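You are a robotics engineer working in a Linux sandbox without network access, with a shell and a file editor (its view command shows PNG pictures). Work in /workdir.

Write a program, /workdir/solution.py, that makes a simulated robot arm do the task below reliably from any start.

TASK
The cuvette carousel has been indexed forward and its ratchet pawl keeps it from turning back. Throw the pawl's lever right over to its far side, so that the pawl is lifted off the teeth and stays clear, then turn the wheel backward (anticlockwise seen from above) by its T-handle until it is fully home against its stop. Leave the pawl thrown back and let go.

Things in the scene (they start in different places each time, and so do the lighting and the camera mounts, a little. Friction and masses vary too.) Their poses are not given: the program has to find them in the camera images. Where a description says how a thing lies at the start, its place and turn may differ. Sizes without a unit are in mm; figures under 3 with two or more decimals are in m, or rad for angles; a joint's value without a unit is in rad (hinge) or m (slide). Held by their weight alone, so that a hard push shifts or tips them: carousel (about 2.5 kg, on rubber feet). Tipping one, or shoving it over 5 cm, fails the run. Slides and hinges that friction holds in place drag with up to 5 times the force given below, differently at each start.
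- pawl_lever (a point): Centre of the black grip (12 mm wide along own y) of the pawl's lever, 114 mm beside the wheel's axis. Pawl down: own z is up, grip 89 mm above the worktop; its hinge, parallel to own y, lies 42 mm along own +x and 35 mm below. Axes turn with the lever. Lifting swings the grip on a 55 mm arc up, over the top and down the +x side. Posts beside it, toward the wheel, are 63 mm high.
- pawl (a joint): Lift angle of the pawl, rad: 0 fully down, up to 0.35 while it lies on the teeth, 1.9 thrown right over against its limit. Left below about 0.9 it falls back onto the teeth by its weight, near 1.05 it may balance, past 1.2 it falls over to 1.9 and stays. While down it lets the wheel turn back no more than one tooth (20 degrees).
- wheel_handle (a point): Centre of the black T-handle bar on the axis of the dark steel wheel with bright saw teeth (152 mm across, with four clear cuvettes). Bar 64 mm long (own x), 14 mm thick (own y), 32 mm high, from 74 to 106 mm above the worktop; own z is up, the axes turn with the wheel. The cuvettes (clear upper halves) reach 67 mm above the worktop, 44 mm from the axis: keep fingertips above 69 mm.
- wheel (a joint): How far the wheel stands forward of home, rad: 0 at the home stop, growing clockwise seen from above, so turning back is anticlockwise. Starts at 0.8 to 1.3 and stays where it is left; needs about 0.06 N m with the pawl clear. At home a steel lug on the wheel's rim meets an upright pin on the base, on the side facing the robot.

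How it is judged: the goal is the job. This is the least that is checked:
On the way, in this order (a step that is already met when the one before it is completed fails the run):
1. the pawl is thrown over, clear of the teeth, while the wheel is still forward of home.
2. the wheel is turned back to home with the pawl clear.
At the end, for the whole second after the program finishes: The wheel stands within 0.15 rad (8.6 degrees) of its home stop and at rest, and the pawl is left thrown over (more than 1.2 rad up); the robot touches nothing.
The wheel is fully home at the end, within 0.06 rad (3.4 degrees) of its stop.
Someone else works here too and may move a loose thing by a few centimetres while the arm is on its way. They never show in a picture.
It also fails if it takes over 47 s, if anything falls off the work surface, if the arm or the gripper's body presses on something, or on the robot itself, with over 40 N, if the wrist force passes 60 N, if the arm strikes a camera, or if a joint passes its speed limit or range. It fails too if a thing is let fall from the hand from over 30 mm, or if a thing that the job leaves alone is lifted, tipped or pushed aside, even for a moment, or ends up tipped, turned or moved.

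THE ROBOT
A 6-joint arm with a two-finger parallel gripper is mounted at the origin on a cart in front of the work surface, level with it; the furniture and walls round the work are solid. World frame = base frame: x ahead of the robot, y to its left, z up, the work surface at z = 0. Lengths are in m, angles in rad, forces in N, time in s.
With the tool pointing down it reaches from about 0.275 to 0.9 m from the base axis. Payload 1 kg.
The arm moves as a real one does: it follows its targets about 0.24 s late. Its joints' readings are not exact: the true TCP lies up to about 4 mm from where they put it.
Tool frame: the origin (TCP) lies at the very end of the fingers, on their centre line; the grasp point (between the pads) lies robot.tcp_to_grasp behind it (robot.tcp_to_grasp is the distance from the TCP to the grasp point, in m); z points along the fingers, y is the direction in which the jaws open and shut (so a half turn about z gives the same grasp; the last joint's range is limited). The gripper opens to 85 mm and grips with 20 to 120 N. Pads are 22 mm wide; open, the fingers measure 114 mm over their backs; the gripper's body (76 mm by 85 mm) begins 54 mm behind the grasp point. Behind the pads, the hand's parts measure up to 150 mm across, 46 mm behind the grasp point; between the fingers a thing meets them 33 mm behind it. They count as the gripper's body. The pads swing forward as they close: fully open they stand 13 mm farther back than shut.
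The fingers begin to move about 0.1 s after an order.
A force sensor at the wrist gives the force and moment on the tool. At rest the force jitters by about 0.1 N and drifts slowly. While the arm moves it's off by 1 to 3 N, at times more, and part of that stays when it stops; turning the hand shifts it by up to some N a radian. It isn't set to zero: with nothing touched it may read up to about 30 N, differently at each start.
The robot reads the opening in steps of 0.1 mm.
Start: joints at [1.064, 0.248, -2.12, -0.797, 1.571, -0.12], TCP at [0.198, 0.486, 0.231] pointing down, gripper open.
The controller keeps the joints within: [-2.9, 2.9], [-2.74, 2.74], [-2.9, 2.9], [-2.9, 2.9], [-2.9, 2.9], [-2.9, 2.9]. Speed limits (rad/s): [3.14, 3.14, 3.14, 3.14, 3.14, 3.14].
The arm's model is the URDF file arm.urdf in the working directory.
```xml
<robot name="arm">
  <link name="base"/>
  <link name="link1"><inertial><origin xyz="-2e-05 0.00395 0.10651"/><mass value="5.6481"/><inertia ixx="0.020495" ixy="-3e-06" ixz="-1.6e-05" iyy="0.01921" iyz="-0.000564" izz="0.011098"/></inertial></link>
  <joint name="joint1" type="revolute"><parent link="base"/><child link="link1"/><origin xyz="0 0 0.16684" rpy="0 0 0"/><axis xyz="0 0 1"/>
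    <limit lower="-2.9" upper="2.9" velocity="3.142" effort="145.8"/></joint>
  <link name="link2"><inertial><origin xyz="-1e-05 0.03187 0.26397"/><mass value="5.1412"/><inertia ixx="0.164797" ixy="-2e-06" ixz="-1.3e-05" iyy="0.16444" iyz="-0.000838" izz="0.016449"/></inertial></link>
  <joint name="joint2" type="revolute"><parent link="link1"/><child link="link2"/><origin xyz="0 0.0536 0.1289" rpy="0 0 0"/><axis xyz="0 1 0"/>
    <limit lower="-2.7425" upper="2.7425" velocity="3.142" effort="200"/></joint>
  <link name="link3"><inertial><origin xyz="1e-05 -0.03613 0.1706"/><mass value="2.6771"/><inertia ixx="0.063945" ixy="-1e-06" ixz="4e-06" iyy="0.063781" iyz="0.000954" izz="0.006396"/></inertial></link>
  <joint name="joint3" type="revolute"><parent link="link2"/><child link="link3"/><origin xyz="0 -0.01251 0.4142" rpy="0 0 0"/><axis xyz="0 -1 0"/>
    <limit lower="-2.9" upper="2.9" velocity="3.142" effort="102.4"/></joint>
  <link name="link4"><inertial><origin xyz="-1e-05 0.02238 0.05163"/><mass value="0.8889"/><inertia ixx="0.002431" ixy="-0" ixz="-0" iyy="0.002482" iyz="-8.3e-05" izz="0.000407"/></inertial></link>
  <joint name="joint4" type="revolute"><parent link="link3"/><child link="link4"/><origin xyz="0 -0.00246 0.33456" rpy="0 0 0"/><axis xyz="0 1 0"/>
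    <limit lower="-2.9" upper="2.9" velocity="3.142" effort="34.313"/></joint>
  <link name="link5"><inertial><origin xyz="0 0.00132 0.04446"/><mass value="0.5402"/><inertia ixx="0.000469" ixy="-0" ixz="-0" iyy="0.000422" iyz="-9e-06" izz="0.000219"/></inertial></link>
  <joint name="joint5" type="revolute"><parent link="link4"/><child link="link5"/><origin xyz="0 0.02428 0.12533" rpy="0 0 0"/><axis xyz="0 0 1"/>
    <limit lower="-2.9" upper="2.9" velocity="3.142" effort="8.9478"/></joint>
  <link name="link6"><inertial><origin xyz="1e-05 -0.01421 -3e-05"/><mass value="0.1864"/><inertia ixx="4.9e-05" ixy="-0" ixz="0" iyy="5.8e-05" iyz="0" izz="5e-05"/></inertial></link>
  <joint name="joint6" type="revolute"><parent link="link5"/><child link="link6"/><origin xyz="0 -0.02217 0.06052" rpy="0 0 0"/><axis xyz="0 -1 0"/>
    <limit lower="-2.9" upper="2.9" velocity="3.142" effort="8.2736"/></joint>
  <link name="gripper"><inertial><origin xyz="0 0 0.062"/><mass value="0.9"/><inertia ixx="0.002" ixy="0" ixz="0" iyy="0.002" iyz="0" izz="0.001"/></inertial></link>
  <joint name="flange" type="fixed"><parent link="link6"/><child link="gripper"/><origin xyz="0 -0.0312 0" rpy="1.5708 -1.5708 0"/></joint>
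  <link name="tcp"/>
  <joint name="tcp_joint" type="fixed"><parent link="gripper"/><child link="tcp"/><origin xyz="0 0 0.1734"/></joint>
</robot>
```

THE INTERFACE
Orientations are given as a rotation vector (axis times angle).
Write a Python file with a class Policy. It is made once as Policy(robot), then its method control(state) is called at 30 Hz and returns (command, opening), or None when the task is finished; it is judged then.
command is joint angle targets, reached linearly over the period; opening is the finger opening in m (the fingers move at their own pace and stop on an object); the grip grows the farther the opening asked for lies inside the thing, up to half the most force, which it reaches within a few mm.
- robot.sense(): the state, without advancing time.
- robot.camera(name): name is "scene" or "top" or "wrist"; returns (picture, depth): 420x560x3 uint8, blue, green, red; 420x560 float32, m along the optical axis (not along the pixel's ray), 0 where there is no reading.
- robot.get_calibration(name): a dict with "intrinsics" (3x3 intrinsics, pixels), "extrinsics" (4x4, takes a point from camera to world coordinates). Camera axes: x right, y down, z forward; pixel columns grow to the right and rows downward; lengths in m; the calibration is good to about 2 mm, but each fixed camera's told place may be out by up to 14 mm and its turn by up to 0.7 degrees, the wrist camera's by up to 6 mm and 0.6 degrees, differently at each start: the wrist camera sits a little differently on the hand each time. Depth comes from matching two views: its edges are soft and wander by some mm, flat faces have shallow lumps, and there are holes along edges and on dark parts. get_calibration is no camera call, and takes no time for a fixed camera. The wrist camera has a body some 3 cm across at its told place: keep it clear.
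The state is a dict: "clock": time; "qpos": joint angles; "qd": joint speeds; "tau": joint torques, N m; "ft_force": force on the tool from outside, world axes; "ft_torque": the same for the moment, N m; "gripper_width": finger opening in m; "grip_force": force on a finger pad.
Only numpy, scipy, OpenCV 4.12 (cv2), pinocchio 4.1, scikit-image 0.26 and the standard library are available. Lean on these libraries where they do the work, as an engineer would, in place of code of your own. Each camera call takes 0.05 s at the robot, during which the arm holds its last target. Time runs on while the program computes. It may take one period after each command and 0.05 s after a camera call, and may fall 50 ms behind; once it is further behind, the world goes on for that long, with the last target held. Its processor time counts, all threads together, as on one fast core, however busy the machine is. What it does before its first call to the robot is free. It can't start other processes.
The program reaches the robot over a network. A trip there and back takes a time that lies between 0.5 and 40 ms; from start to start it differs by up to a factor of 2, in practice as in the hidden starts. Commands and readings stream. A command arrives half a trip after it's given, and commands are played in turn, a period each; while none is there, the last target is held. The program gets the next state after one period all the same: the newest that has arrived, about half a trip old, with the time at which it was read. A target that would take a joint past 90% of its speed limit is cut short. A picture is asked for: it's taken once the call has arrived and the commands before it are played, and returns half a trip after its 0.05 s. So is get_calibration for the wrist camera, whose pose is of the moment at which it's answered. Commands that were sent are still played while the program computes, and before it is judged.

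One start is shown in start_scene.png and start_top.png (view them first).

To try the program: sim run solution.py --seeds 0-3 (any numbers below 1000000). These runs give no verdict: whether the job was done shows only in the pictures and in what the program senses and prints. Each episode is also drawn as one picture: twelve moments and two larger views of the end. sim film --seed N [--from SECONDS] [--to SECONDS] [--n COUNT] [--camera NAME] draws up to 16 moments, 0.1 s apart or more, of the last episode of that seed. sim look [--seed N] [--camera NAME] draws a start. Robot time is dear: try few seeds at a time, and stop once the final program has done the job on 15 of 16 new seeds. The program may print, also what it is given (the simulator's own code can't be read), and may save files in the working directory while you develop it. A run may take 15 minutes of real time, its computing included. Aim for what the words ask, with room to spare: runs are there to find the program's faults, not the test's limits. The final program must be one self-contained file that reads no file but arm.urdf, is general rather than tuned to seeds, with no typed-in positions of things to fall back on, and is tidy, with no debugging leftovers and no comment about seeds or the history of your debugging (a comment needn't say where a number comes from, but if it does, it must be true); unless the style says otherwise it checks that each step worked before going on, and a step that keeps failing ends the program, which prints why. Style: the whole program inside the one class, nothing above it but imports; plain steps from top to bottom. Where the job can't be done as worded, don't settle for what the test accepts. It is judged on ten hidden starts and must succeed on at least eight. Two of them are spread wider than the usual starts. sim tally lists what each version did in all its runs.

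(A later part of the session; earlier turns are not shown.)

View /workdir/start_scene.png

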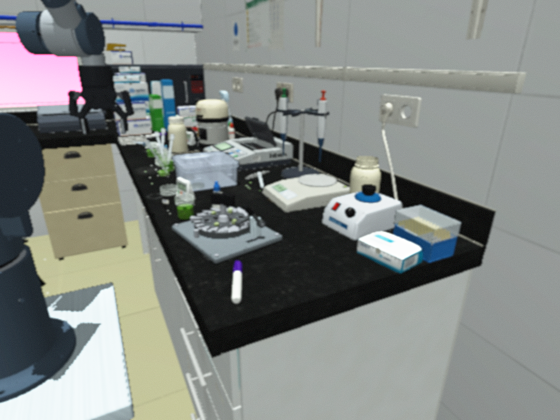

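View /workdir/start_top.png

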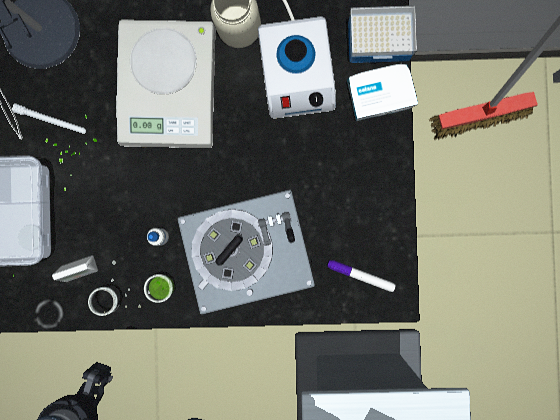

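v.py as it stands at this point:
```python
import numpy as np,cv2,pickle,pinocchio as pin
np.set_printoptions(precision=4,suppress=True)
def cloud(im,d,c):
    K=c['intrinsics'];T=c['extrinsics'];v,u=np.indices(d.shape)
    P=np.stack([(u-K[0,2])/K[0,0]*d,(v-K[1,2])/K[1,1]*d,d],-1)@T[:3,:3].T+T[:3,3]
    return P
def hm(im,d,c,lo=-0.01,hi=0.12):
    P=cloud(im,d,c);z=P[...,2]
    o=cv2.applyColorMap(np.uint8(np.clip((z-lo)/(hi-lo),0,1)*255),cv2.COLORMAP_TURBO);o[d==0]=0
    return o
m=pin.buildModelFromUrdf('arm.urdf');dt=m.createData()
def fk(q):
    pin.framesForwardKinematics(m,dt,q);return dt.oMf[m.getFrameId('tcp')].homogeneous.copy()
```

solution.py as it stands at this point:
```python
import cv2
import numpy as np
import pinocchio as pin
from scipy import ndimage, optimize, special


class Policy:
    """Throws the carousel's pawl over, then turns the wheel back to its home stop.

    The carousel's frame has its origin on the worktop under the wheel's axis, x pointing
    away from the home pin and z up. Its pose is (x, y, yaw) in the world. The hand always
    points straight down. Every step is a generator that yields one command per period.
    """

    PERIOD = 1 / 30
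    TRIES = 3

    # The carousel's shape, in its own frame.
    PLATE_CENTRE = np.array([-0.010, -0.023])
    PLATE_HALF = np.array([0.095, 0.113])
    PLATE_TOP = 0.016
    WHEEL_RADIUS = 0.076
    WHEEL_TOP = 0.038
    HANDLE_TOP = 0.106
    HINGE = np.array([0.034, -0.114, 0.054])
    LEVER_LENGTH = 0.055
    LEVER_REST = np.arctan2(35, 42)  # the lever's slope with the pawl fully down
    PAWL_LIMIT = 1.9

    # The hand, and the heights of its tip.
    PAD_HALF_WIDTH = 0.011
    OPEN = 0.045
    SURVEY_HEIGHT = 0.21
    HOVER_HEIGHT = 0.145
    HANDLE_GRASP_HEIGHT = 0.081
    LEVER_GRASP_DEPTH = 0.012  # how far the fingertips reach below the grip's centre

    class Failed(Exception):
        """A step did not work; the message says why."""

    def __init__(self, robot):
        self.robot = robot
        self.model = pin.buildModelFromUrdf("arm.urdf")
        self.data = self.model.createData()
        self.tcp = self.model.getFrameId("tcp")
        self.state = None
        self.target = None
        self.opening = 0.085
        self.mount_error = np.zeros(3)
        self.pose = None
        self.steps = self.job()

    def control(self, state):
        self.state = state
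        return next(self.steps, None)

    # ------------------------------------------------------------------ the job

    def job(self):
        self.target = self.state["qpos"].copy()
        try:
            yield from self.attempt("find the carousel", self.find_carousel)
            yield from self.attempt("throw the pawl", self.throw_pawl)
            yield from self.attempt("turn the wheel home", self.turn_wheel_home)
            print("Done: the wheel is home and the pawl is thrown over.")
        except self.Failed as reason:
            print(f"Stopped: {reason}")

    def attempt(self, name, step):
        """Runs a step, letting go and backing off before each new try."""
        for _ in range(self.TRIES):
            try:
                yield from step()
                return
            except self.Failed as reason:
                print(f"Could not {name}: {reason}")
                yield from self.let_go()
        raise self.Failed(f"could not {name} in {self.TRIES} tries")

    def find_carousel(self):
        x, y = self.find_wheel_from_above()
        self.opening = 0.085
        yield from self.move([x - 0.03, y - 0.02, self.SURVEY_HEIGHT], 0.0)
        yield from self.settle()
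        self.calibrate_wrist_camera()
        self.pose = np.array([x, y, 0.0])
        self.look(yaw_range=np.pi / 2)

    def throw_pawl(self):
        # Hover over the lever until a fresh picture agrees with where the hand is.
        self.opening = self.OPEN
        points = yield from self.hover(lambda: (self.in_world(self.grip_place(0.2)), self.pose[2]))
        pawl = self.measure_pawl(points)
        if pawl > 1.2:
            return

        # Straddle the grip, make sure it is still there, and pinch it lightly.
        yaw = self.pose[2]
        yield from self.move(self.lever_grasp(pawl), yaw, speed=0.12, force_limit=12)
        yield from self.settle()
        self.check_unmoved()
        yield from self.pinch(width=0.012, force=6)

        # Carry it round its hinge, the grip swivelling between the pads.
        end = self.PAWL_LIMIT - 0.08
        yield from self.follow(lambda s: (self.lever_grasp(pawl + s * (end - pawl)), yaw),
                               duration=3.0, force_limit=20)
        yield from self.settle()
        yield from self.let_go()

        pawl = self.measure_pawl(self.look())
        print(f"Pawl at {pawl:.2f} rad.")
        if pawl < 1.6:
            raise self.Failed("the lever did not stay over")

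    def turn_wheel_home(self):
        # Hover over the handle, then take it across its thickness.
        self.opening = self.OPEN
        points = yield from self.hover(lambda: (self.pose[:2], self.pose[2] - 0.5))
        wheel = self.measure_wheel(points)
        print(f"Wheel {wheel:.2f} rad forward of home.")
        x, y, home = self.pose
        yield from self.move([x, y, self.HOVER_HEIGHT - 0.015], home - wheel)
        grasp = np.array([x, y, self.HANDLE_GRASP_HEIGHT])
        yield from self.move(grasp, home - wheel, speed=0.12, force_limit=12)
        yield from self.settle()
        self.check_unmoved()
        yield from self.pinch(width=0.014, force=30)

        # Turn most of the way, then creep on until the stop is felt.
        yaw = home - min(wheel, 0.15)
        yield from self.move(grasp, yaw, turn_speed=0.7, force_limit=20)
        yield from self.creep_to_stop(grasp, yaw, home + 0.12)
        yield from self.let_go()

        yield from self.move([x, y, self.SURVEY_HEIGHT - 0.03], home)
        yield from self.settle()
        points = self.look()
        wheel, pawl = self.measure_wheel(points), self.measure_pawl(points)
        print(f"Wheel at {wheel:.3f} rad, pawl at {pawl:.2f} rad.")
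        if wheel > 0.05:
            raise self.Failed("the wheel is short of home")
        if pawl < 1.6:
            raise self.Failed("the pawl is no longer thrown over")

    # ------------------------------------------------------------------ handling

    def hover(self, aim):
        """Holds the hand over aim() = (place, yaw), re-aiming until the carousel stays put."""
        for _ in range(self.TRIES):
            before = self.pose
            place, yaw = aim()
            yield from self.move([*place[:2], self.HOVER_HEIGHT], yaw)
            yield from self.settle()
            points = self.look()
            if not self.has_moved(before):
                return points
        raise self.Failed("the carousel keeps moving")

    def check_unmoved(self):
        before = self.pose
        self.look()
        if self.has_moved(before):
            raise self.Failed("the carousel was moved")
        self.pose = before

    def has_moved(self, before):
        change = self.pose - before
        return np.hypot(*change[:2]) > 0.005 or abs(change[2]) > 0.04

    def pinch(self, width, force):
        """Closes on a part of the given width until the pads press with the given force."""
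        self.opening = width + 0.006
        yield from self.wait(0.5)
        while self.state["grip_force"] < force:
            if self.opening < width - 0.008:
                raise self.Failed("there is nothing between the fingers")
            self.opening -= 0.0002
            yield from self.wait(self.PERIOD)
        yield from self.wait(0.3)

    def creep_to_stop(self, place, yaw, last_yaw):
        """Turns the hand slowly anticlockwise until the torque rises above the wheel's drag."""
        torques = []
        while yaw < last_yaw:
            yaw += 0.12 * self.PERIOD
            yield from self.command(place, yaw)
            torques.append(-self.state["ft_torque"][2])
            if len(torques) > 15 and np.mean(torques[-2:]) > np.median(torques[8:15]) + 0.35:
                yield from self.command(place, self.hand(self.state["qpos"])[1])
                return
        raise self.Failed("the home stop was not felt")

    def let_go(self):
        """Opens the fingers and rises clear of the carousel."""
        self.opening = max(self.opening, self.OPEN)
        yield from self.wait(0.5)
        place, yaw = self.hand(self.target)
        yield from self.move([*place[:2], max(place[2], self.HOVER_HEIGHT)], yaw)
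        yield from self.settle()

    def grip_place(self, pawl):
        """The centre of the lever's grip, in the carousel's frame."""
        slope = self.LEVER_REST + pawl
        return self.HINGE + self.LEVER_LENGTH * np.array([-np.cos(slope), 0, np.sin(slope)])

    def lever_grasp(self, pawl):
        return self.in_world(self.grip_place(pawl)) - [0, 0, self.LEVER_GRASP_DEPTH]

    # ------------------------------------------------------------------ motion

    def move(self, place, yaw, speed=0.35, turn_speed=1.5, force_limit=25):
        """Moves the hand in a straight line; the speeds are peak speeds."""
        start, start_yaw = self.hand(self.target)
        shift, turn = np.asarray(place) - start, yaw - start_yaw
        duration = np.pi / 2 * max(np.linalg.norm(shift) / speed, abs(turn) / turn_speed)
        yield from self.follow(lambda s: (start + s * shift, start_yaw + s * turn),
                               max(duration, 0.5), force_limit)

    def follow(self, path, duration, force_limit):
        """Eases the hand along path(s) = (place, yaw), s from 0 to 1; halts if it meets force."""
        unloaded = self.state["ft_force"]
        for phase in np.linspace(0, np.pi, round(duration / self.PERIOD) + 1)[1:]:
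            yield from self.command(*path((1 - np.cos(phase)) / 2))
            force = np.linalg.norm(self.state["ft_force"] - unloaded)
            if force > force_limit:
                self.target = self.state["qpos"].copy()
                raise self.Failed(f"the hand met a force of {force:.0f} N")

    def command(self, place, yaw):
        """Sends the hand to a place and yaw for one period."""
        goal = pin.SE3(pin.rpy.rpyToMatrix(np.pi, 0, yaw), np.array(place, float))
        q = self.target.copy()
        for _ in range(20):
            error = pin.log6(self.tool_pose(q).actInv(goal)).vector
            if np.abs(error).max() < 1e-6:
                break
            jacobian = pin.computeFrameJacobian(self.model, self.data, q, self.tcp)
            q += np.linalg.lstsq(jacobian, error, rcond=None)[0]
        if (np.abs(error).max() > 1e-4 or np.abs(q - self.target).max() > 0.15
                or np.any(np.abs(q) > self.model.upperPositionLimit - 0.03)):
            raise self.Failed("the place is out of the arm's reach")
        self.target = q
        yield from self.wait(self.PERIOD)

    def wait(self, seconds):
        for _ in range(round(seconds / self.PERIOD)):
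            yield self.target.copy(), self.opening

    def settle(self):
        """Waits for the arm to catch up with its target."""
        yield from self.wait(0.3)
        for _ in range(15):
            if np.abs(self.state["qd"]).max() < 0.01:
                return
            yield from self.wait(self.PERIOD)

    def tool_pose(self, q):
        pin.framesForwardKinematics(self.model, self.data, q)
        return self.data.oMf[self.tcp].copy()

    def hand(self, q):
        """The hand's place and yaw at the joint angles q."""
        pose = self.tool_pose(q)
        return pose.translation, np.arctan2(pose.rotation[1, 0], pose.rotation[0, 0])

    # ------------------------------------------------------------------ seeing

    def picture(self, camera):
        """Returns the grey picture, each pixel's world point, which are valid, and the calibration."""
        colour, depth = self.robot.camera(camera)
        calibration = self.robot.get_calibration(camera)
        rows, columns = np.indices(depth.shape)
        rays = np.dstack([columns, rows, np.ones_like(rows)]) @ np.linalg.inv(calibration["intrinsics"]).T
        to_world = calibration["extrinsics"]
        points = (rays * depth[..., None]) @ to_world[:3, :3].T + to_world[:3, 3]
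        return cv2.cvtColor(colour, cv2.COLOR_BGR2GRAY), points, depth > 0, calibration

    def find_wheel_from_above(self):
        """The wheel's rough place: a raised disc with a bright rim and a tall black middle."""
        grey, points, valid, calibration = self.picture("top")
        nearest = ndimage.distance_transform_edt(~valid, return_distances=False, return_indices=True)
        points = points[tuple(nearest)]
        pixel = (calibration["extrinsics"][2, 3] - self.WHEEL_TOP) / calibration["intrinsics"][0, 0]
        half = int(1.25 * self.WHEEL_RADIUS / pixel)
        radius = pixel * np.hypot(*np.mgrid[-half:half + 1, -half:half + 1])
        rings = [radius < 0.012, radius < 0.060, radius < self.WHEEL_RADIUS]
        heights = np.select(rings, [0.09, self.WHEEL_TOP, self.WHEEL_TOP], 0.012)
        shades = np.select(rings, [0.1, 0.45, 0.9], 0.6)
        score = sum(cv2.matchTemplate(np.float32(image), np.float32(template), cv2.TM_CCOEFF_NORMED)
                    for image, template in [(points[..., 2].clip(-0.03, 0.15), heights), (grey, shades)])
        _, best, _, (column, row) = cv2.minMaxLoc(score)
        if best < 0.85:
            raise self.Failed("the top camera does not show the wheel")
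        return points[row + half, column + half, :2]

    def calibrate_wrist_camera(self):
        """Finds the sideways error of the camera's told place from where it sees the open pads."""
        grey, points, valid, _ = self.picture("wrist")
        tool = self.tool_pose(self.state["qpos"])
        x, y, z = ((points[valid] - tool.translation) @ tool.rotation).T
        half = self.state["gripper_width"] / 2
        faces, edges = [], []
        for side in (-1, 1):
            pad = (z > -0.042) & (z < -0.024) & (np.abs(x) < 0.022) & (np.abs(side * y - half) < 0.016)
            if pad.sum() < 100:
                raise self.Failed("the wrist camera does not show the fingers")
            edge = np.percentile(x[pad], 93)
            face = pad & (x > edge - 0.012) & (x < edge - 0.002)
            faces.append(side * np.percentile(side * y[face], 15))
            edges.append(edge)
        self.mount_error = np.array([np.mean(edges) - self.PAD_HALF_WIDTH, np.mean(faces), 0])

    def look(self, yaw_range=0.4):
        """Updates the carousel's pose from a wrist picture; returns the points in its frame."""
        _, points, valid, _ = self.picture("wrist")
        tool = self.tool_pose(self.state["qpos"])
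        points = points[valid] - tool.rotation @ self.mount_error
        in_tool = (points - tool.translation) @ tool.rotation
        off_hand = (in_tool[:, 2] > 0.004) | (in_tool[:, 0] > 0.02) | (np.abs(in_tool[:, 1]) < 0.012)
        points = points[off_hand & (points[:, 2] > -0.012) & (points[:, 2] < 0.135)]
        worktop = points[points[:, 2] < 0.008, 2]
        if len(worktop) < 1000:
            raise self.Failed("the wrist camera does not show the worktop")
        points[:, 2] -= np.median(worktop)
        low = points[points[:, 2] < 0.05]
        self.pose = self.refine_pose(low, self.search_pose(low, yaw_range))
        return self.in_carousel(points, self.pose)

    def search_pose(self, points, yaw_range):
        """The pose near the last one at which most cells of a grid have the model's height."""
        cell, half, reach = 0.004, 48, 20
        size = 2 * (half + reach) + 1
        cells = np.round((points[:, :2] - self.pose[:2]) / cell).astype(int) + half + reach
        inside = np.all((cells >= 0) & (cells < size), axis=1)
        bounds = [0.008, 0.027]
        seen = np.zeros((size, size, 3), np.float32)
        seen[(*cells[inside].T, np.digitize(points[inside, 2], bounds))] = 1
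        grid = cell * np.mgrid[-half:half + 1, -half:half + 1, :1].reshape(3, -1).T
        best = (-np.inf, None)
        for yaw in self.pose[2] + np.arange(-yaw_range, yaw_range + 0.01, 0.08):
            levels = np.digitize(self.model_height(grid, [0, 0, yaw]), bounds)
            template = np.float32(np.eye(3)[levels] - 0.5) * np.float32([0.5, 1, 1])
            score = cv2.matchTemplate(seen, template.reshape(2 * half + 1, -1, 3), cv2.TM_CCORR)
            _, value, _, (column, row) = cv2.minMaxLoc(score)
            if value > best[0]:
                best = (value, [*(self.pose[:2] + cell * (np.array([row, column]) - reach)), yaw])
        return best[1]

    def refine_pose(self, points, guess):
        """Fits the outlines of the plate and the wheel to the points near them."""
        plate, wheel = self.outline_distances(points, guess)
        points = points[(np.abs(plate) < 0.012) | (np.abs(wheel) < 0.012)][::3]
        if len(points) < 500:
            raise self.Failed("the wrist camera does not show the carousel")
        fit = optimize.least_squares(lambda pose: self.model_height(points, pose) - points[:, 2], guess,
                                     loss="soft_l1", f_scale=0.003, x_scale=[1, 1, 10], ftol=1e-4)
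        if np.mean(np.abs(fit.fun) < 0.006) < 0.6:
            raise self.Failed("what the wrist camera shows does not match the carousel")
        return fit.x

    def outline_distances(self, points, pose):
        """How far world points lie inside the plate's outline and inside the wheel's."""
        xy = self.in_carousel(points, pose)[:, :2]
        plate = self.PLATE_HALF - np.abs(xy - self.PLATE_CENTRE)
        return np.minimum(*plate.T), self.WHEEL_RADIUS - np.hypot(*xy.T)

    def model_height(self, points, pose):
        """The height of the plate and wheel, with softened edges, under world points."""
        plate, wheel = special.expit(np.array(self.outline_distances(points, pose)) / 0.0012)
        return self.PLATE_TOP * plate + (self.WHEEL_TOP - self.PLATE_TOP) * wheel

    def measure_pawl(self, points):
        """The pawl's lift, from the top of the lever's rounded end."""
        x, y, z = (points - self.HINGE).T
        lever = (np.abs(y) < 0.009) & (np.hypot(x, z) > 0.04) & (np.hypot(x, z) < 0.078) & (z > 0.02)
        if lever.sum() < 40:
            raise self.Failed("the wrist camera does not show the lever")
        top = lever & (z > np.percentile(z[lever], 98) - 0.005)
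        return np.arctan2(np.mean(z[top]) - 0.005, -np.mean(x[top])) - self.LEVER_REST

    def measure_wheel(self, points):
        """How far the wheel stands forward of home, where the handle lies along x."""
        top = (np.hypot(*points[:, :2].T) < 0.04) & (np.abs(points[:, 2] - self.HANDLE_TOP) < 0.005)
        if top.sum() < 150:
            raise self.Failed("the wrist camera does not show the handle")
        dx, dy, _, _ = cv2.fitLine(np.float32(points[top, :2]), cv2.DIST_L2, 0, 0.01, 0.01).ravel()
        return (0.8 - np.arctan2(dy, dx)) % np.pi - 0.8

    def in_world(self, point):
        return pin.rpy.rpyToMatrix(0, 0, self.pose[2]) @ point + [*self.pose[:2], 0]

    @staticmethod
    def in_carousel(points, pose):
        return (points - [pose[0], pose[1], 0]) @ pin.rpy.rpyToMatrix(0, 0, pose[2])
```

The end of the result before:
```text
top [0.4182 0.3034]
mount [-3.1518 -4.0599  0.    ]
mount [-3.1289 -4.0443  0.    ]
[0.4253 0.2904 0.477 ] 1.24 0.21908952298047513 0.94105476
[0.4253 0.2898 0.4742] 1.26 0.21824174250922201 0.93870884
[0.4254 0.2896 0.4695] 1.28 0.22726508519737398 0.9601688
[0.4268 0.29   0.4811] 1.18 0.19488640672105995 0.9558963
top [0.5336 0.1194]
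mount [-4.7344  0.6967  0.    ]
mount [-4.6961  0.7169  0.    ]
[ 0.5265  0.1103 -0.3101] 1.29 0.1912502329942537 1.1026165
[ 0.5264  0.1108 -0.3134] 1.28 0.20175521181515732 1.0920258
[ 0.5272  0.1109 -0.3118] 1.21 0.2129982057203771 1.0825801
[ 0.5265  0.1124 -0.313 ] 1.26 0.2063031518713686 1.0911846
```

```bash
cd /workdir; python - <<'E'
s=open('solution.py').read()
s=s.replace('''        in_tool = (points - tool.translation) @ tool.rotation
        off_hand = (in_tool[:, 2] > 0.004) | (in_tool[:, 0] > 0.02) | (np.abs(in_tool[:, 1]) < 0.012)
        points = points[off_hand & (points[:, 2] > -0.012) & (points[:, 2] < 0.135)]
''','''        points = points[(points[:, 2] > -0.012) & (points[:, 2] < 0.135)]
''')
s=s.replace("cell, half, reach = 0.004, 48, 20","cell, half, reach = 0.006, 30, 14").replace("yaw_range + 0.01, 0.08","yaw_range + 0.01, 0.1").replace("yaw_range=0.4)","yaw_range=0.5)")
open('solution.py','w').write(s)
E
OMP_NUM_THREADS=1 python -m cProfile -s cumtime off.py | grep -v importlib| head -40
cat > devtail.py <<'E'

import pickle, os
Base = Policy
class Policy(Base):
    def __init__(s, r):
        super().__init__(r); s.log=[]; s.pics=[]
        outer=s
        class W:
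            def camera(w,n):
                w.x=r.camera(n); return w.x
            def get_calibration(w,n):
                c=r.get_calibration(n); outer.pics.append((n,(*w.x,c),dict(outer.state),None if outer.pose is None else outer.pose.copy())); return c
        s.robot=W()
    def look(s,*a,**k):
        p=super().look(*a,**k); print('  look',round(s.state['clock'],2),s.pose.round(4)); return p
    def control(s, st):
        o=super().control(st)
        g=s.steps;names=[]
        while g is not None and hasattr(g,'gi_code'): names.append(g.gi_code.co_name); g=g.gi_yieldfrom
        s.log.append((dict(st),s.target.copy(),s.opening,'/'.join(names[2:4])))
        if o is None:
            p=s.pics[0][1][2]['extrinsics'][0,3]
            f=f'data/r_{p:.5f}.pkl'; pickle.dump((s.pics,s.log),open(f,'wb')); print(f, s.mount_error)
        return o
E
cat > dev.sh <<'E'
cat solution.py devtail.py > dev.py; sim run dev.py --seeds $1
E
cat > pl.py <<'E'
from v import *
import sys
pics,log=pickle.load(open(sys.argv[1],'rb'));step=int(sys.argv[2]) if len(sys.argv)>2 else 4
t0=float(sys.argv[3]) if len(sys.argv)>3 else 0;t1=float(sys.argv[4]) if len(sys.argv)>4 else 99
np.set_printoptions(precision=1,suppress=True,floatmode='fixed')
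ref=[l for l in log if l[0]['clock']>4][0][0]
for s,q,o,n in log[::step]:
    if not t0<s['clock']<t1: continue
    T=fk(s['qpos']);G=fk(q);y=lambda T:np.arctan2(T[1,0],T[0,0])
    print(f"{s['clock']:.2f} {n[-18:]:18s}",T[:3,3]*1e3,(G-T)[:3,3]*1e3,f"yaw {y(T):.3f} {y(G)-y(T):.3f} F",s['ft_force']-ref['ft_force'],f"Tz {s['ft_torque'][2]-ref['ft_torque'][2]:.2f} o {o*1e3:.1f} w {s['gripper_width']*1e3:.1f} g {s['grip_force']:.1f}")
E
bash dev.sh 1
```

```text
top [0.4182 0.3034]
mount [-3.1518 -4.0599  0.    ]
mount [-3.1289 -4.0443  0.    ]
[0.4252 0.2903 0.4772] 0.74 0.21939084607328285 0.94120044
[0.4253 0.2898 0.4738] 0.72 0.2192059769086142 0.93829924
[0.4254 0.2896 0.4697] 0.75 0.2271494004293556 0.96034485
[0.4269 0.29   0.4807] 0.71 0.19483014489853379 0.95553225
top [0.5336 0.1194]
mount [-4.7344  0.6967  0.    ]
mount [-4.6961  0.7169  0.    ]
[ 0.5265  0.1104 -0.31  ] 0.72 0.19117333744344245 1.1027219
[ 0.5265  0.1108 -0.3136] 0.74 0.20180982809137427 1.0918441
[ 0.5272  0.1109 -0.3117] 0.72 0.21285654146319333 1.0827289
[ 0.5265  0.1124 -0.3127] 0.72 0.20585062885144134 1.0915041
         627011 function calls (608279 primitive calls) in 8.320 seconds

   Ordered by: cumulative time

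   ncalls  tottime  percall  cumtime  percall filename:lineno(function)
    535/1    0.016    0.000    8.322    8.322 {built-in method builtins.exec}
        1    0.009    0.009    8.322    8.322 off.py:1(<module>)
        8    0.265    0.033    5.855    0.732 solution.py:314(look)
        8    0.208    0.026    4.580    0.573 solution.py:328(search_pose)
      260    4.122    0.016    4.122    0.016 {matchTemplate}
       74    0.011    0.000    3.505    0.047 __init__.py:1(<module>)
        1    0.000    0.000    1.052    1.052 solution.py:1(<module>)
    29/24    0.000    0.000    1.036    0.043 __init__.py:71(import_module)
7004/4346    0.006    0.000    1.000    0.000 {built-in method builtins.hasattr}
      7/2    0.000    0.000    0.996    0.498 __init__.py:129(__getattr__)
   512/82    0.002    0.000    0.873    0.011 {built-in method builtins.__import__}
       14    0.572    0.041    0.743    0.053 solution.py:269(picture)
        2    0.001    0.000    0.726    0.363 _support_alternative_backends.py:1(<module>)
        8    0.023    0.003    0.669    0.084 solution.py:348(refine_pose)
      433    0.138    0.000    0.507    0.001 solution.py:366(model_height)
      441    0.330    0.001    0.504    0.001 solution.py:360(outline_distances)
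        8    0.001    0.000    0.502    0.063 _util.py:684(inner)
        8    0.002    0.000    0.501    0.063 least_squares.py:266(least_squares)
        1    0.001    0.001    0.435    0.435 v.py:1(<module>)
        8    0.000    0.000    0.419    0.052 trf.py:113(trf)
        8    0.008    0.001    0.419    0.052 trf.py:415(trf_no_bounds)
seed 1: ran (24.52 s, 1.03 s of it while the program computed)
  peaks (forces smoothed over 0.04 s; joint_speed as a share of its limit): {'wrist_N': 25.63, 'joint_speed': 0.45}
  printed:
      look 1.88 [0.4253 0.2901 0.4737]
      look 3.55 [0.425  0.29   0.4782]
      look 4.97 [0.425  0.2898 0.4832]
    Could not throw the pawl: the hand met a force of 20 N
      look 10.38 [0.4248 0.2901 0.4786]
      look 11.83 [0.4249 0.2897 0.4833]
    Could not throw the pawl: the hand met a force of 22 N
      look 17.22 [0.4249 0.29   0.4786]
      look 18.69 [0.4251 0.2899 0.4806]
    Could not throw the pawl: the hand met a force of 20 N
    Stopped: could not throw the pawl in 3 tries
    data/r_0.45004.pkl [-0.00279434 -0.00392879  0.        ]
seed 1 drawn, picture: /workdir/pics/film_6_1.png
1 run
```

```bash
cd /workdir; python pl.py data/r_0.45004.pkl 2 3.8 10
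```

View /workdir/pics/film_6_1.png

```text
3.84 throw_pawl/move    [476.9 188.5 145.1] [ 0.1 -0.0 -4.3] yaw 0.474 0.000 F [ 0.3 -0.2 -0.0] Tz -0.00 o 45.0 w 45.0 g 0.0
3.91 throw_pawl/move    [477.1 188.6 145.0] [ 0.1  0.0 -9.3] yaw 0.474 0.001 F [ 0.0 -0.2  0.2] Tz -0.00 o 45.0 w 45.0 g 0.0
3.98 throw_pawl/move    [477.5 188.7 144.4] [ -0.2   0.0 -15.3] yaw 0.474 0.001 F [-0.1 -0.1 -0.0] Tz 0.00 o 45.0 w 45.0 g 0.0
4.04 throw_pawl/move    [478.3 188.9 142.7] [ -0.8  -0.1 -21.1] yaw 0.474 0.001 F [0.1 0.1 0.3] Tz -0.00 o 45.0 w 45.0 g 0.0
4.11 throw_pawl/move    [479.4 189.2 139.7] [ -1.6  -0.2 -26.1] yaw 0.474 0.002 F [ 0.8 -0.1  0.5] Tz -0.01 o 45.0 w 45.0 g 0.0
4.17 throw_pawl/move    [479.5 189.2 134.6] [ -1.5  -0.1 -28.9] yaw 0.475 0.002 F [ 0.5 -0.4  0.7] Tz -0.00 o 45.0 w 45.0 g 0.0
4.24 throw_pawl/move    [478.9 189.0 127.8] [ -0.7   0.2 -29.1] yaw 0.475 0.002 F [ 0.3 -0.5 -0.1] Tz -0.00 o 45.0 w 45.0 g 0.0
4.31 throw_pawl/move    [478.8 189.0 120.6] [ -0.4   0.3 -27.8] yaw 0.475 0.002 F [ 1.0 -0.5 -0.1] Tz 0.00 o 45.0 w 45.0 g 0.0
4.38 throw_pawl/move    [479.1 189.1 113.4] [ -0.6   0.3 -24.8] yaw 0.476 0.002 F [ 0.7 -0.5  0.8] Tz -0.01 o 45.0 w 45.0 g 0.0
4.44 throw_pawl/move    [479.2 189.1 106.3] [ -0.6   0.3 -19.8] yaw 0.476 0.002 F [ 0.3 -0.6  0.3] Tz -0.00 o 45.0 w 45.0 g 0.0
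4.51 throw_pawl/settle  [479.2 189.1  99.8] [ -0.7   0.3 -13.6] yaw 0.476 0.002 F [ 0.5 -0.1  0.0] Tz 0.00 o 45.0 w 45.0 g 0.0
4.58 throw_pawl/settle  [479.1 189.1  94.6] [-0.5  0.3 -8.4] yaw 0.477 0.001 F [ 0.9 -0.4  0.1] Tz -0.00 o 45.0 w 45.0 g 0.0
4.64 throw_pawl/settle  [478.9 189.0  91.0] [-0.3  0.4 -4.8] yaw 0.477 0.001 F [ 0.7 -0.5 -0.1] Tz -0.00 o 45.0 w 45.0 g 0.0
4.71 throw_pawl/settle  [479.0 189.0  89.1] [-0.4  0.4 -2.9] yaw 0.477 0.001 F [ 0.5 -0.8 -0.3] Tz -0.00 o 45.0 w 45.0 g 0.0
4.78 throw_pawl/settle  [479.1 189.1  88.1] [-0.5  0.3 -1.9] yaw 0.477 0.001 F [ 0.4 -0.3  0.2] Tz -0.00 o 45.0 w 45.0 g 0.0
4.84 throw_pawl/settle  [479.1 189.1  87.5] [-0.6  0.3 -1.3] yaw 0.477 0.001 F [ 0.5 -0.2  0.1] Tz -0.00 o 45.0 w 45.0 g 0.0
4.91 throw_pawl/settle  [479.1 189.1  87.1] [-0.6  0.3 -1.0] yaw 0.477 0.001 F [ 0.3 -0.3  0.2] Tz 0.00 o 45.0 w 45.0 g 0.0
4.97 throw_pawl/pinch   [479.0 189.1  86.9] [-0.5  0.3 -0.7] yaw 0.477 0.001 F [ 0.3 -0.5  0.3] Tz -0.00 o 18.0 w 45.0 g 0.0
5.28 throw_pawl/pinch   [478.8 189.0  86.4] [-0.3  0.4 -0.2] yaw 0.477 0.001 F [ 0.3 -0.2  0.1] Tz 0.00 o 18.0 w 45.0 g 0.0
5.35 throw_pawl/pinch   [478.8 189.0  86.3] [-0.2  0.4 -0.1] yaw 0.477 0.001 F [ 0.4 -0.3  0.2] Tz 0.00 o 18.0 w 42.6 g 0.0
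5.42 throw_pawl/pinch   [478.8 189.0  86.3] [-0.2  0.4 -0.1] yaw 0.477 0.001 F [ 0.4 -0.3  0.1] Tz -0.00 o 18.0 w 33.0 g 0.0
5.48 throw_pawl/pinch   [478.7 189.0  86.2] [-0.2  0.4 -0.0] yaw 0.477 0.001 F [ 0.4 -0.2  0.1] Tz 0.00 o 18.0 w 23.0 g 0.0
5.55 throw_pawl/pinch   [478.7 189.0  86.2] [-0.2  0.4 -0.0] yaw 0.477 0.001 F [ 0.3 -0.3  0.3] Tz -0.00 o 18.0 w 18.0 g 0.0
5.62 throw_pawl/pinch   [478.7 189.0  86.2] [-0.2  0.4 -0.0] yaw 0.477 0.001 F [ 0.3 -0.3  0.3] Tz 0.00 o 18.0 w 18.0 g 0.0
5.68 throw_pawl/pinch   [478.7 189.0  86.2] [-0.2  0.4 -0.0] yaw 0.477 0.001 F [ 0.3 -0.3  0.2] Tz -0.01 o 18.0 w 18.0 g 0.0
5.75 throw_pawl/pinch   [478.7 189.0  86.2] [-0.2  0.4 -0.0] yaw 0.477 0.001 F [ 0.4 -0.1  0.2] Tz -0.01 o 17.6 w 18.0 g 0.0
5.82 throw_pawl/pinch   [478.6 189.2  86.2] [-0.1  0.2 -0.0] yaw 0.478 0.000 F [ 0.3 -0.3  0.2] Tz -0.00 o 17.2 w 18.0 g 0.0
5.88 throw_pawl/pinch   [478.6 189.3  86.2] [-0.1  0.1 -0.0] yaw 0.478 0.000 F [ 0.3 -0.3  0.2] Tz -0.01 o 16.8 w 17.6 g 0.0
5.95 throw_pawl/pinch   [478.6 189.3  86.2] [-0.1  0.1 -0.0] yaw 0.478 0.000 F [ 0.2 -0.3  0.2] Tz 0.00 o 16.4 w 17.3 g 0.0
6.02 throw_pawl/pinch   [478.6 189.4  86.2] [-0.0  0.0 -0.0] yaw 0.478 0.000 F [ 0.3 -0.3  0.2] Tz -0.01 o 16.0 w 16.8 g 0.0
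6.08 throw_pawl/pinch   [478.6 189.4  86.2] [-0.0  0.0 -0.0] yaw 0.478 0.000 F [ 0.3 -0.4  0.3] Tz -0.00 o 15.6 w 16.4 g 0.0
6.15 throw_pawl/pinch   [478.6 189.4  86.2] [-0.0 -0.0 -0.0] yaw 0.478 0.000 F [ 0.3 -0.3  0.2] Tz -0.00 o 15.2 w 16.1 g 0.0
6.22 throw_pawl/pinch   [478.6 189.4  86.2] [-0.0 -0.0 -0.0] yaw 0.478 0.000 F [ 0.3 -0.3  0.2] Tz -0.00 o 14.8 w 15.6 g 0.0
6.28 throw_pawl/pinch   [478.6 189.4  86.2] [-0.0 -0.0 -0.0] yaw 0.478 -0.000 F [ 0.3 -0.3  0.1] Tz -0.00 o 14.4 w 15.3 g 0.0
6.35 throw_pawl/pinch   [478.6 189.4  86.2] [-0.0 -0.0 -0.0] yaw 0.478 -0.000 F [ 0.3 -0.4  0.2] Tz -0.00 o 14.0 w 14.8 g 0.0
6.42 throw_pawl/pinch   [478.6 189.4  86.2] [-0.0  0.0 -0.0] yaw 0.478 0.000 F [ 0.3 -0.4  0.2] Tz -0.01 o 13.6 w 14.4 g 0.0
6.48 throw_pawl/pinch   [478.6 189.3  86.2] [-0.1  0.1 -0.0] yaw 0.478 0.000 F [ 0.7 -0.6  0.0] Tz -0.00 o 13.2 w 14.1 g 0.2
6.55 throw_pawl/pinch   [478.7 189.1  86.2] [-0.2  0.3 -0.0] yaw 0.478 0.000 F [ 1.1 -0.9 -0.2] Tz -0.01 o 12.8 w 13.6 g 0.5
6.62 throw_pawl/pinch   [478.8 188.9  86.2] [-0.2  0.5 -0.0] yaw 0.478 0.000 F [ 1.4 -1.3 -0.5] Tz -0.01 o 12.4 w 13.2 g 0.7
6.68 throw_pawl/pinch   [478.9 188.8  86.2] [-0.3  0.6 -0.1] yaw 0.478 0.000 F [ 1.8 -1.7 -0.8] Tz -0.00 o 12.0 w 12.9 g 1.0
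6.75 throw_pawl/pinch   [479.0 188.6  86.3] [-0.4  0.8 -0.1] yaw 0.478 0.000 F [ 2.3 -1.9 -0.9] Tz 0.00 o 11.6 w 12.4 g 1.2
6.82 throw_pawl/pinch   [479.0 188.5  86.3] [-0.5  0.9 -0.1] yaw 0.478 0.001 F [ 2.8 -2.2 -1.4] Tz 0.00 o 11.2 w 12.1 g 1.5
6.88 throw_pawl/pinch   [479.1 188.4  86.3] [-0.5  1.0 -0.1] yaw 0.478 0.001 F [ 2.7 -2.2 -1.1] Tz -0.01 o 11.0 w 11.8 g 8.9
6.95 throw_pawl/pinch   [479.1 188.4  86.3] [-0.5  1.0 -0.1] yaw 0.478 0.001 F [ 2.4 -2.4 -0.6] Tz -0.01 o 11.0 w 11.6 g 18.2
7.02 throw_pawl/pinch   [479.1 188.4  86.3] [-0.5  1.0 -0.1] yaw 0.478 0.001 F [ 2.3 -2.5 -0.2] Tz -0.01 o 11.0 w 11.4 g 23.1
7.08 throw_pawl/pinch   [479.1 188.4  86.3] [-0.5  1.0 -0.1] yaw 0.478 0.001 F [ 2.3 -2.5 -0.2] Tz -0.01 o 11.0 w 11.4 g 23.1
7.15 throw_pawl/pinch   [479.1 188.4  86.3] [-0.5  1.0 -0.1] yaw 0.478 0.001 F [ 2.3 -2.5 -0.3] Tz -0.01 o 11.0 w 11.4 g 23.1
7.22 throw_pawl/follow  [479.1 188.4  86.3] [-0.4  1.0 -0.1] yaw 0.478 0.001 F [ 2.3 -2.4 -0.3] Tz -0.01 o 11.0 w 11.4 g 23.1
7.28 throw_pawl/follow  [479.1 188.4  86.3] [-0.2  1.1  0.1] yaw 0.478 0.001 F [ 2.4 -2.5 -0.3] Tz -0.01 o 11.0 w 11.4 g 23.1
7.35 throw_pawl/follow  [479.1 188.4  86.3] [0.2 1.3 0.4] yaw 0.478 0.001 F [ 2.2 -2.6 -0.4] Tz -0.01 o 11.0 w 11.4 g 23.1
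7.42 throw_pawl/follow  [479.1 188.4  86.3] [0.7 1.6 0.9] yaw 0.478 0.001 F [ 2.2 -2.6 -0.4] Tz -0.01 o 11.0 w 11.4 g 23.1
7.48 throw_pawl/follow  [479.1 188.4  86.3] [1.4 1.9 1.4] yaw 0.478 0.001 F [ 2.3 -2.5 -0.3] Tz -0.01 o 11.0 w 11.4 g 23.1
7.55 throw_pawl/follow  [479.1 188.4  86.3] [2.2 2.4 2.0] yaw 0.478 0.001 F [ 2.3 -2.5 -0.3] Tz -0.02 o 11.0 w 11.4 g 23.1
7.62 throw_pawl/follow  [479.1 188.4  86.3] [3.2 2.9 2.7] yaw 0.478 0.001 F [ 2.2 -2.8 -0.1] Tz -0.02 o 11.0 w 11.4 g 23.1
7.68 throw_pawl/follow  [479.1 188.5  86.3] [4.3 3.4 3.5] yaw 0.478 0.000 F [-0.6 -4.8  4.1] Tz -0.03 o 11.0 w 11.4 g 23.6
7.75 throw_pawl/follow  [479.3 188.6  86.3] [5.5 4.1 4.3] yaw 0.478 -0.000 F [-4.9 -6.8  9.2] Tz -0.03 o 11.0 w 11.6 g 24.3
7.82 throw_pawl/follow  [479.5 188.6  86.4] [6.8 4.7 5.0] yaw 0.478 -0.000 F [-6.8 -7.5 10.3] Tz -0.03 o 11.0 w 11.6 g 24.4
7.88 throw_pawl/follow  [479.6 188.7  86.5] [8.3 5.5 5.8] yaw 0.478 -0.000 F [-8.6 -8.6 10.9] Tz -0.03 o 11.0 w 11.6 g 24.6
7.95 let_go/wait        [479.8 188.8  86.7] [0.0 0.0 0.0] yaw 0.478 0.000 F [-11.0  -9.9  12.8] Tz -0.02 o 45.0 w 11.6 g 24.8
8.02 let_go/wait        [480.0 189.0  86.8] [-0.2 -0.1 -0.2] yaw 0.478 -0.000 F [-14.5 -11.4  15.3] Tz -0.02 o 45.0 w 11.6 g 25.1
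8.08 let_go/wait        [481.0 190.6  87.3] [-1.2 -1.8 -0.6] yaw 0.478 0.000 F [-1.8 -3.5  3.0] Tz -0.03 o 45.0 w 14.0 g 1.5
8.15 let_go/wait        [481.4 192.7  88.1] [-1.6 -3.8 -1.4] yaw 0.480 -0.002 F [-0.7 -0.1  0.7] Tz 0.01 o 45.0 w 23.5 g 0.0
8.22 let_go/wait        [481.4 191.8  87.2] [-1.6 -3.0 -0.5] yaw 0.479 -0.001 F [ 1.5  0.1 -1.2] Tz -0.00 o 45.0 w 33.6 g 0.0
8.28 let_go/wait        [481.3 191.6  87.9] [-1.5 -2.8 -1.2] yaw 0.480 -0.002 F [-0.0  0.2  1.0] Tz -0.01 o 45.0 w 43.5 g 0.0
8.35 let_go/wait        [480.6 190.6  87.2] [-0.8 -1.7 -0.6] yaw 0.479 -0.001 F [-0.0 -1.0 -0.2] Tz -0.00 o 45.0 w 45.0 g 0.0
8.42 let_go/wait        [480.0 190.7  87.1] [-0.2 -1.9 -0.4] yaw 0.480 -0.002 F [0.1 0.1 0.3] Tz 0.00 o 45.0 w 45.0 g 0.0
8.48 let_go/move        [480.0 190.1  87.1] [-0.2 -1.3  2.1] yaw 0.480 -0.001 F [ 0.5 -0.6 -0.0] Tz -0.00 o 45.0 w 45.0 g 0.0
8.55 let_go/move        [479.7 190.3  87.1] [ 0.1 -1.5  9.2] yaw 0.480 -0.002 F [ 0.1  0.1 -0.0] Tz 0.00 o 45.0 w 45.0 g 0.0
8.62 let_go/move        [479.7 190.0  87.3] [ 0.1 -1.2 19.5] yaw 0.481 -0.002 F [ 0.4 -0.1  0.2] Tz 0.00 o 45.0 w 45.0 g 0.0
8.68 let_go/move        [478.7 189.5  87.5] [ 1.1 -0.6 31.4] yaw 0.481 -0.002 F [-0.0 -0.3 -1.8] Tz -0.00 o 45.0 w 45.0 g 0.0
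8.75 let_go/move        [479.3 189.4  92.5] [ 0.5 -0.6 37.9] yaw 0.480 -0.002 F [ 0.8 -0.3 -0.5] Tz 0.00 o 45.0 w 45.0 g 0.0
8.82 let_go/move        [478.9 189.1  99.9] [ 0.9 -0.2 39.6] yaw 0.480 -0.001 F [ 0.5 -1.0 -0.3] Tz -0.00 o 45.0 w 45.0 g 0.0
8.88 let_go/move        [477.9 188.8 108.4] [ 1.9  0.1 36.0] yaw 0.480 -0.001 F [-0.2 -1.0 -0.7] Tz -0.00 o 45.0 w 45.0 g 0.0
8.95 let_go/settle      [478.4 188.9 118.5] [ 1.4 -0.0 26.5] yaw 0.480 -0.001 F [-0.1 -0.3 -0.3] Tz -0.01 o 45.0 w 45.0 g 0.0
9.02 let_go/settle      [479.0 189.1 127.9] [ 0.8 -0.2 17.1] yaw 0.480 -0.001 F [ 0.1 -0.8  0.0] Tz -0.01 o 45.0 w 45.0 g 0.0
9.08 let_go/settle      [479.1 189.1 134.8] [ 0.7 -0.3 10.2] yaw 0.480 -0.001 F [ 0.5 -0.7  0.6] Tz -0.01 o 45.0 w 45.0 g 0.0
9.15 let_go/settle      [479.0 189.1 138.9] [ 0.8 -0.2  6.1] yaw 0.480 -0.001 F [ 0.3 -0.3  0.8] Tz -0.01 o 45.0 w 45.0 g 0.0
9.22 let_go/settle      [478.9 188.9 141.1] [ 0.9 -0.1  3.9] yaw 0.479 -0.001 F [ 0.5 -0.3  0.5] Tz -0.01 o 45.0 w 45.0 g 0.0
9.28 let_go/settle      [479.0 188.8 142.4] [0.8 0.0 2.6] yaw 0.479 -0.001 F [ 0.4 -0.1  0.1] Tz 0.00 o 45.0 w 45.0 g 0.0
9.35 let_go/settle      [479.1 188.8 143.1] [0.7 0.1 1.9] yaw 0.479 -0.000 F [ 0.2 -0.4  0.1] Tz -0.00 o 45.0 w 45.0 g 0.0
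9.42 let_go/settle      [479.2 188.7 143.7] [0.6 0.1 1.3] yaw 0.479 -0.000 F [ 0.2 -0.2 -0.0] Tz -0.00 o 45.0 w 45.0 g 0.0
9.48 let_go/settle      [479.3 188.7 144.0] [0.5 0.1 1.0] yaw 0.479 -0.000 F [ 0.3 -0.2 -0.0] Tz -0.01 o 45.0 w 45.0 g 0.0
9.55 throw_pawl/hover   [479.4 188.7 144.3] [0.3 0.1 0.7] yaw 0.478 -0.000 F [ 0.4 -0.2  0.0] Tz 0.00 o 45.0 w 45.0 g 0.0
9.62 throw_pawl/hover   [479.5 188.7 144.5] [-0.2  0.1  0.5] yaw 0.478 -0.000 F [ 0.3 -0.2  0.1] Tz -0.00 o 45.0 w 45.0 g 0.0
9.68 throw_pawl/hover   [479.6 188.8 144.6] [-0.7 -0.0  0.4] yaw 0.478 -0.000 F [ 0.4 -0.3  0.0] Tz -0.00 o 45.0 w 45.0 g 0.0
9.75 throw_pawl/hover   [479.6 188.8 144.8] [-1.3 -0.0  0.2] yaw 0.478 -0.000 F [ 0.3 -0.3  0.2] Tz 0.00 o 45.0 w 45.0 g 0.0
9.82 throw_pawl/hover   [479.7 188.8 145.0] [-1.9 -0.1 -0.0] yaw 0.478 -0.000 F [ 0.4 -0.3  0.2] Tz 0.01 o 45.0 w 45.0 g 0.0
9.88 throw_pawl/hover   [479.7 188.8 145.3] [-2.4 -0.2 -0.3] yaw 0.478 -0.000 F [ 0.3 -0.4  0.1] Tz -0.00 o 45.0 w 45.0 g 0.0
9.95 throw_pawl/hover   [479.8 188.8 145.6] [-2.7 -0.2 -0.6] yaw 0.478 -0.000 F [ 0.1 -0.3 -0.1] Tz -0.00 o 45.0 w 45.0 g 0.0
```

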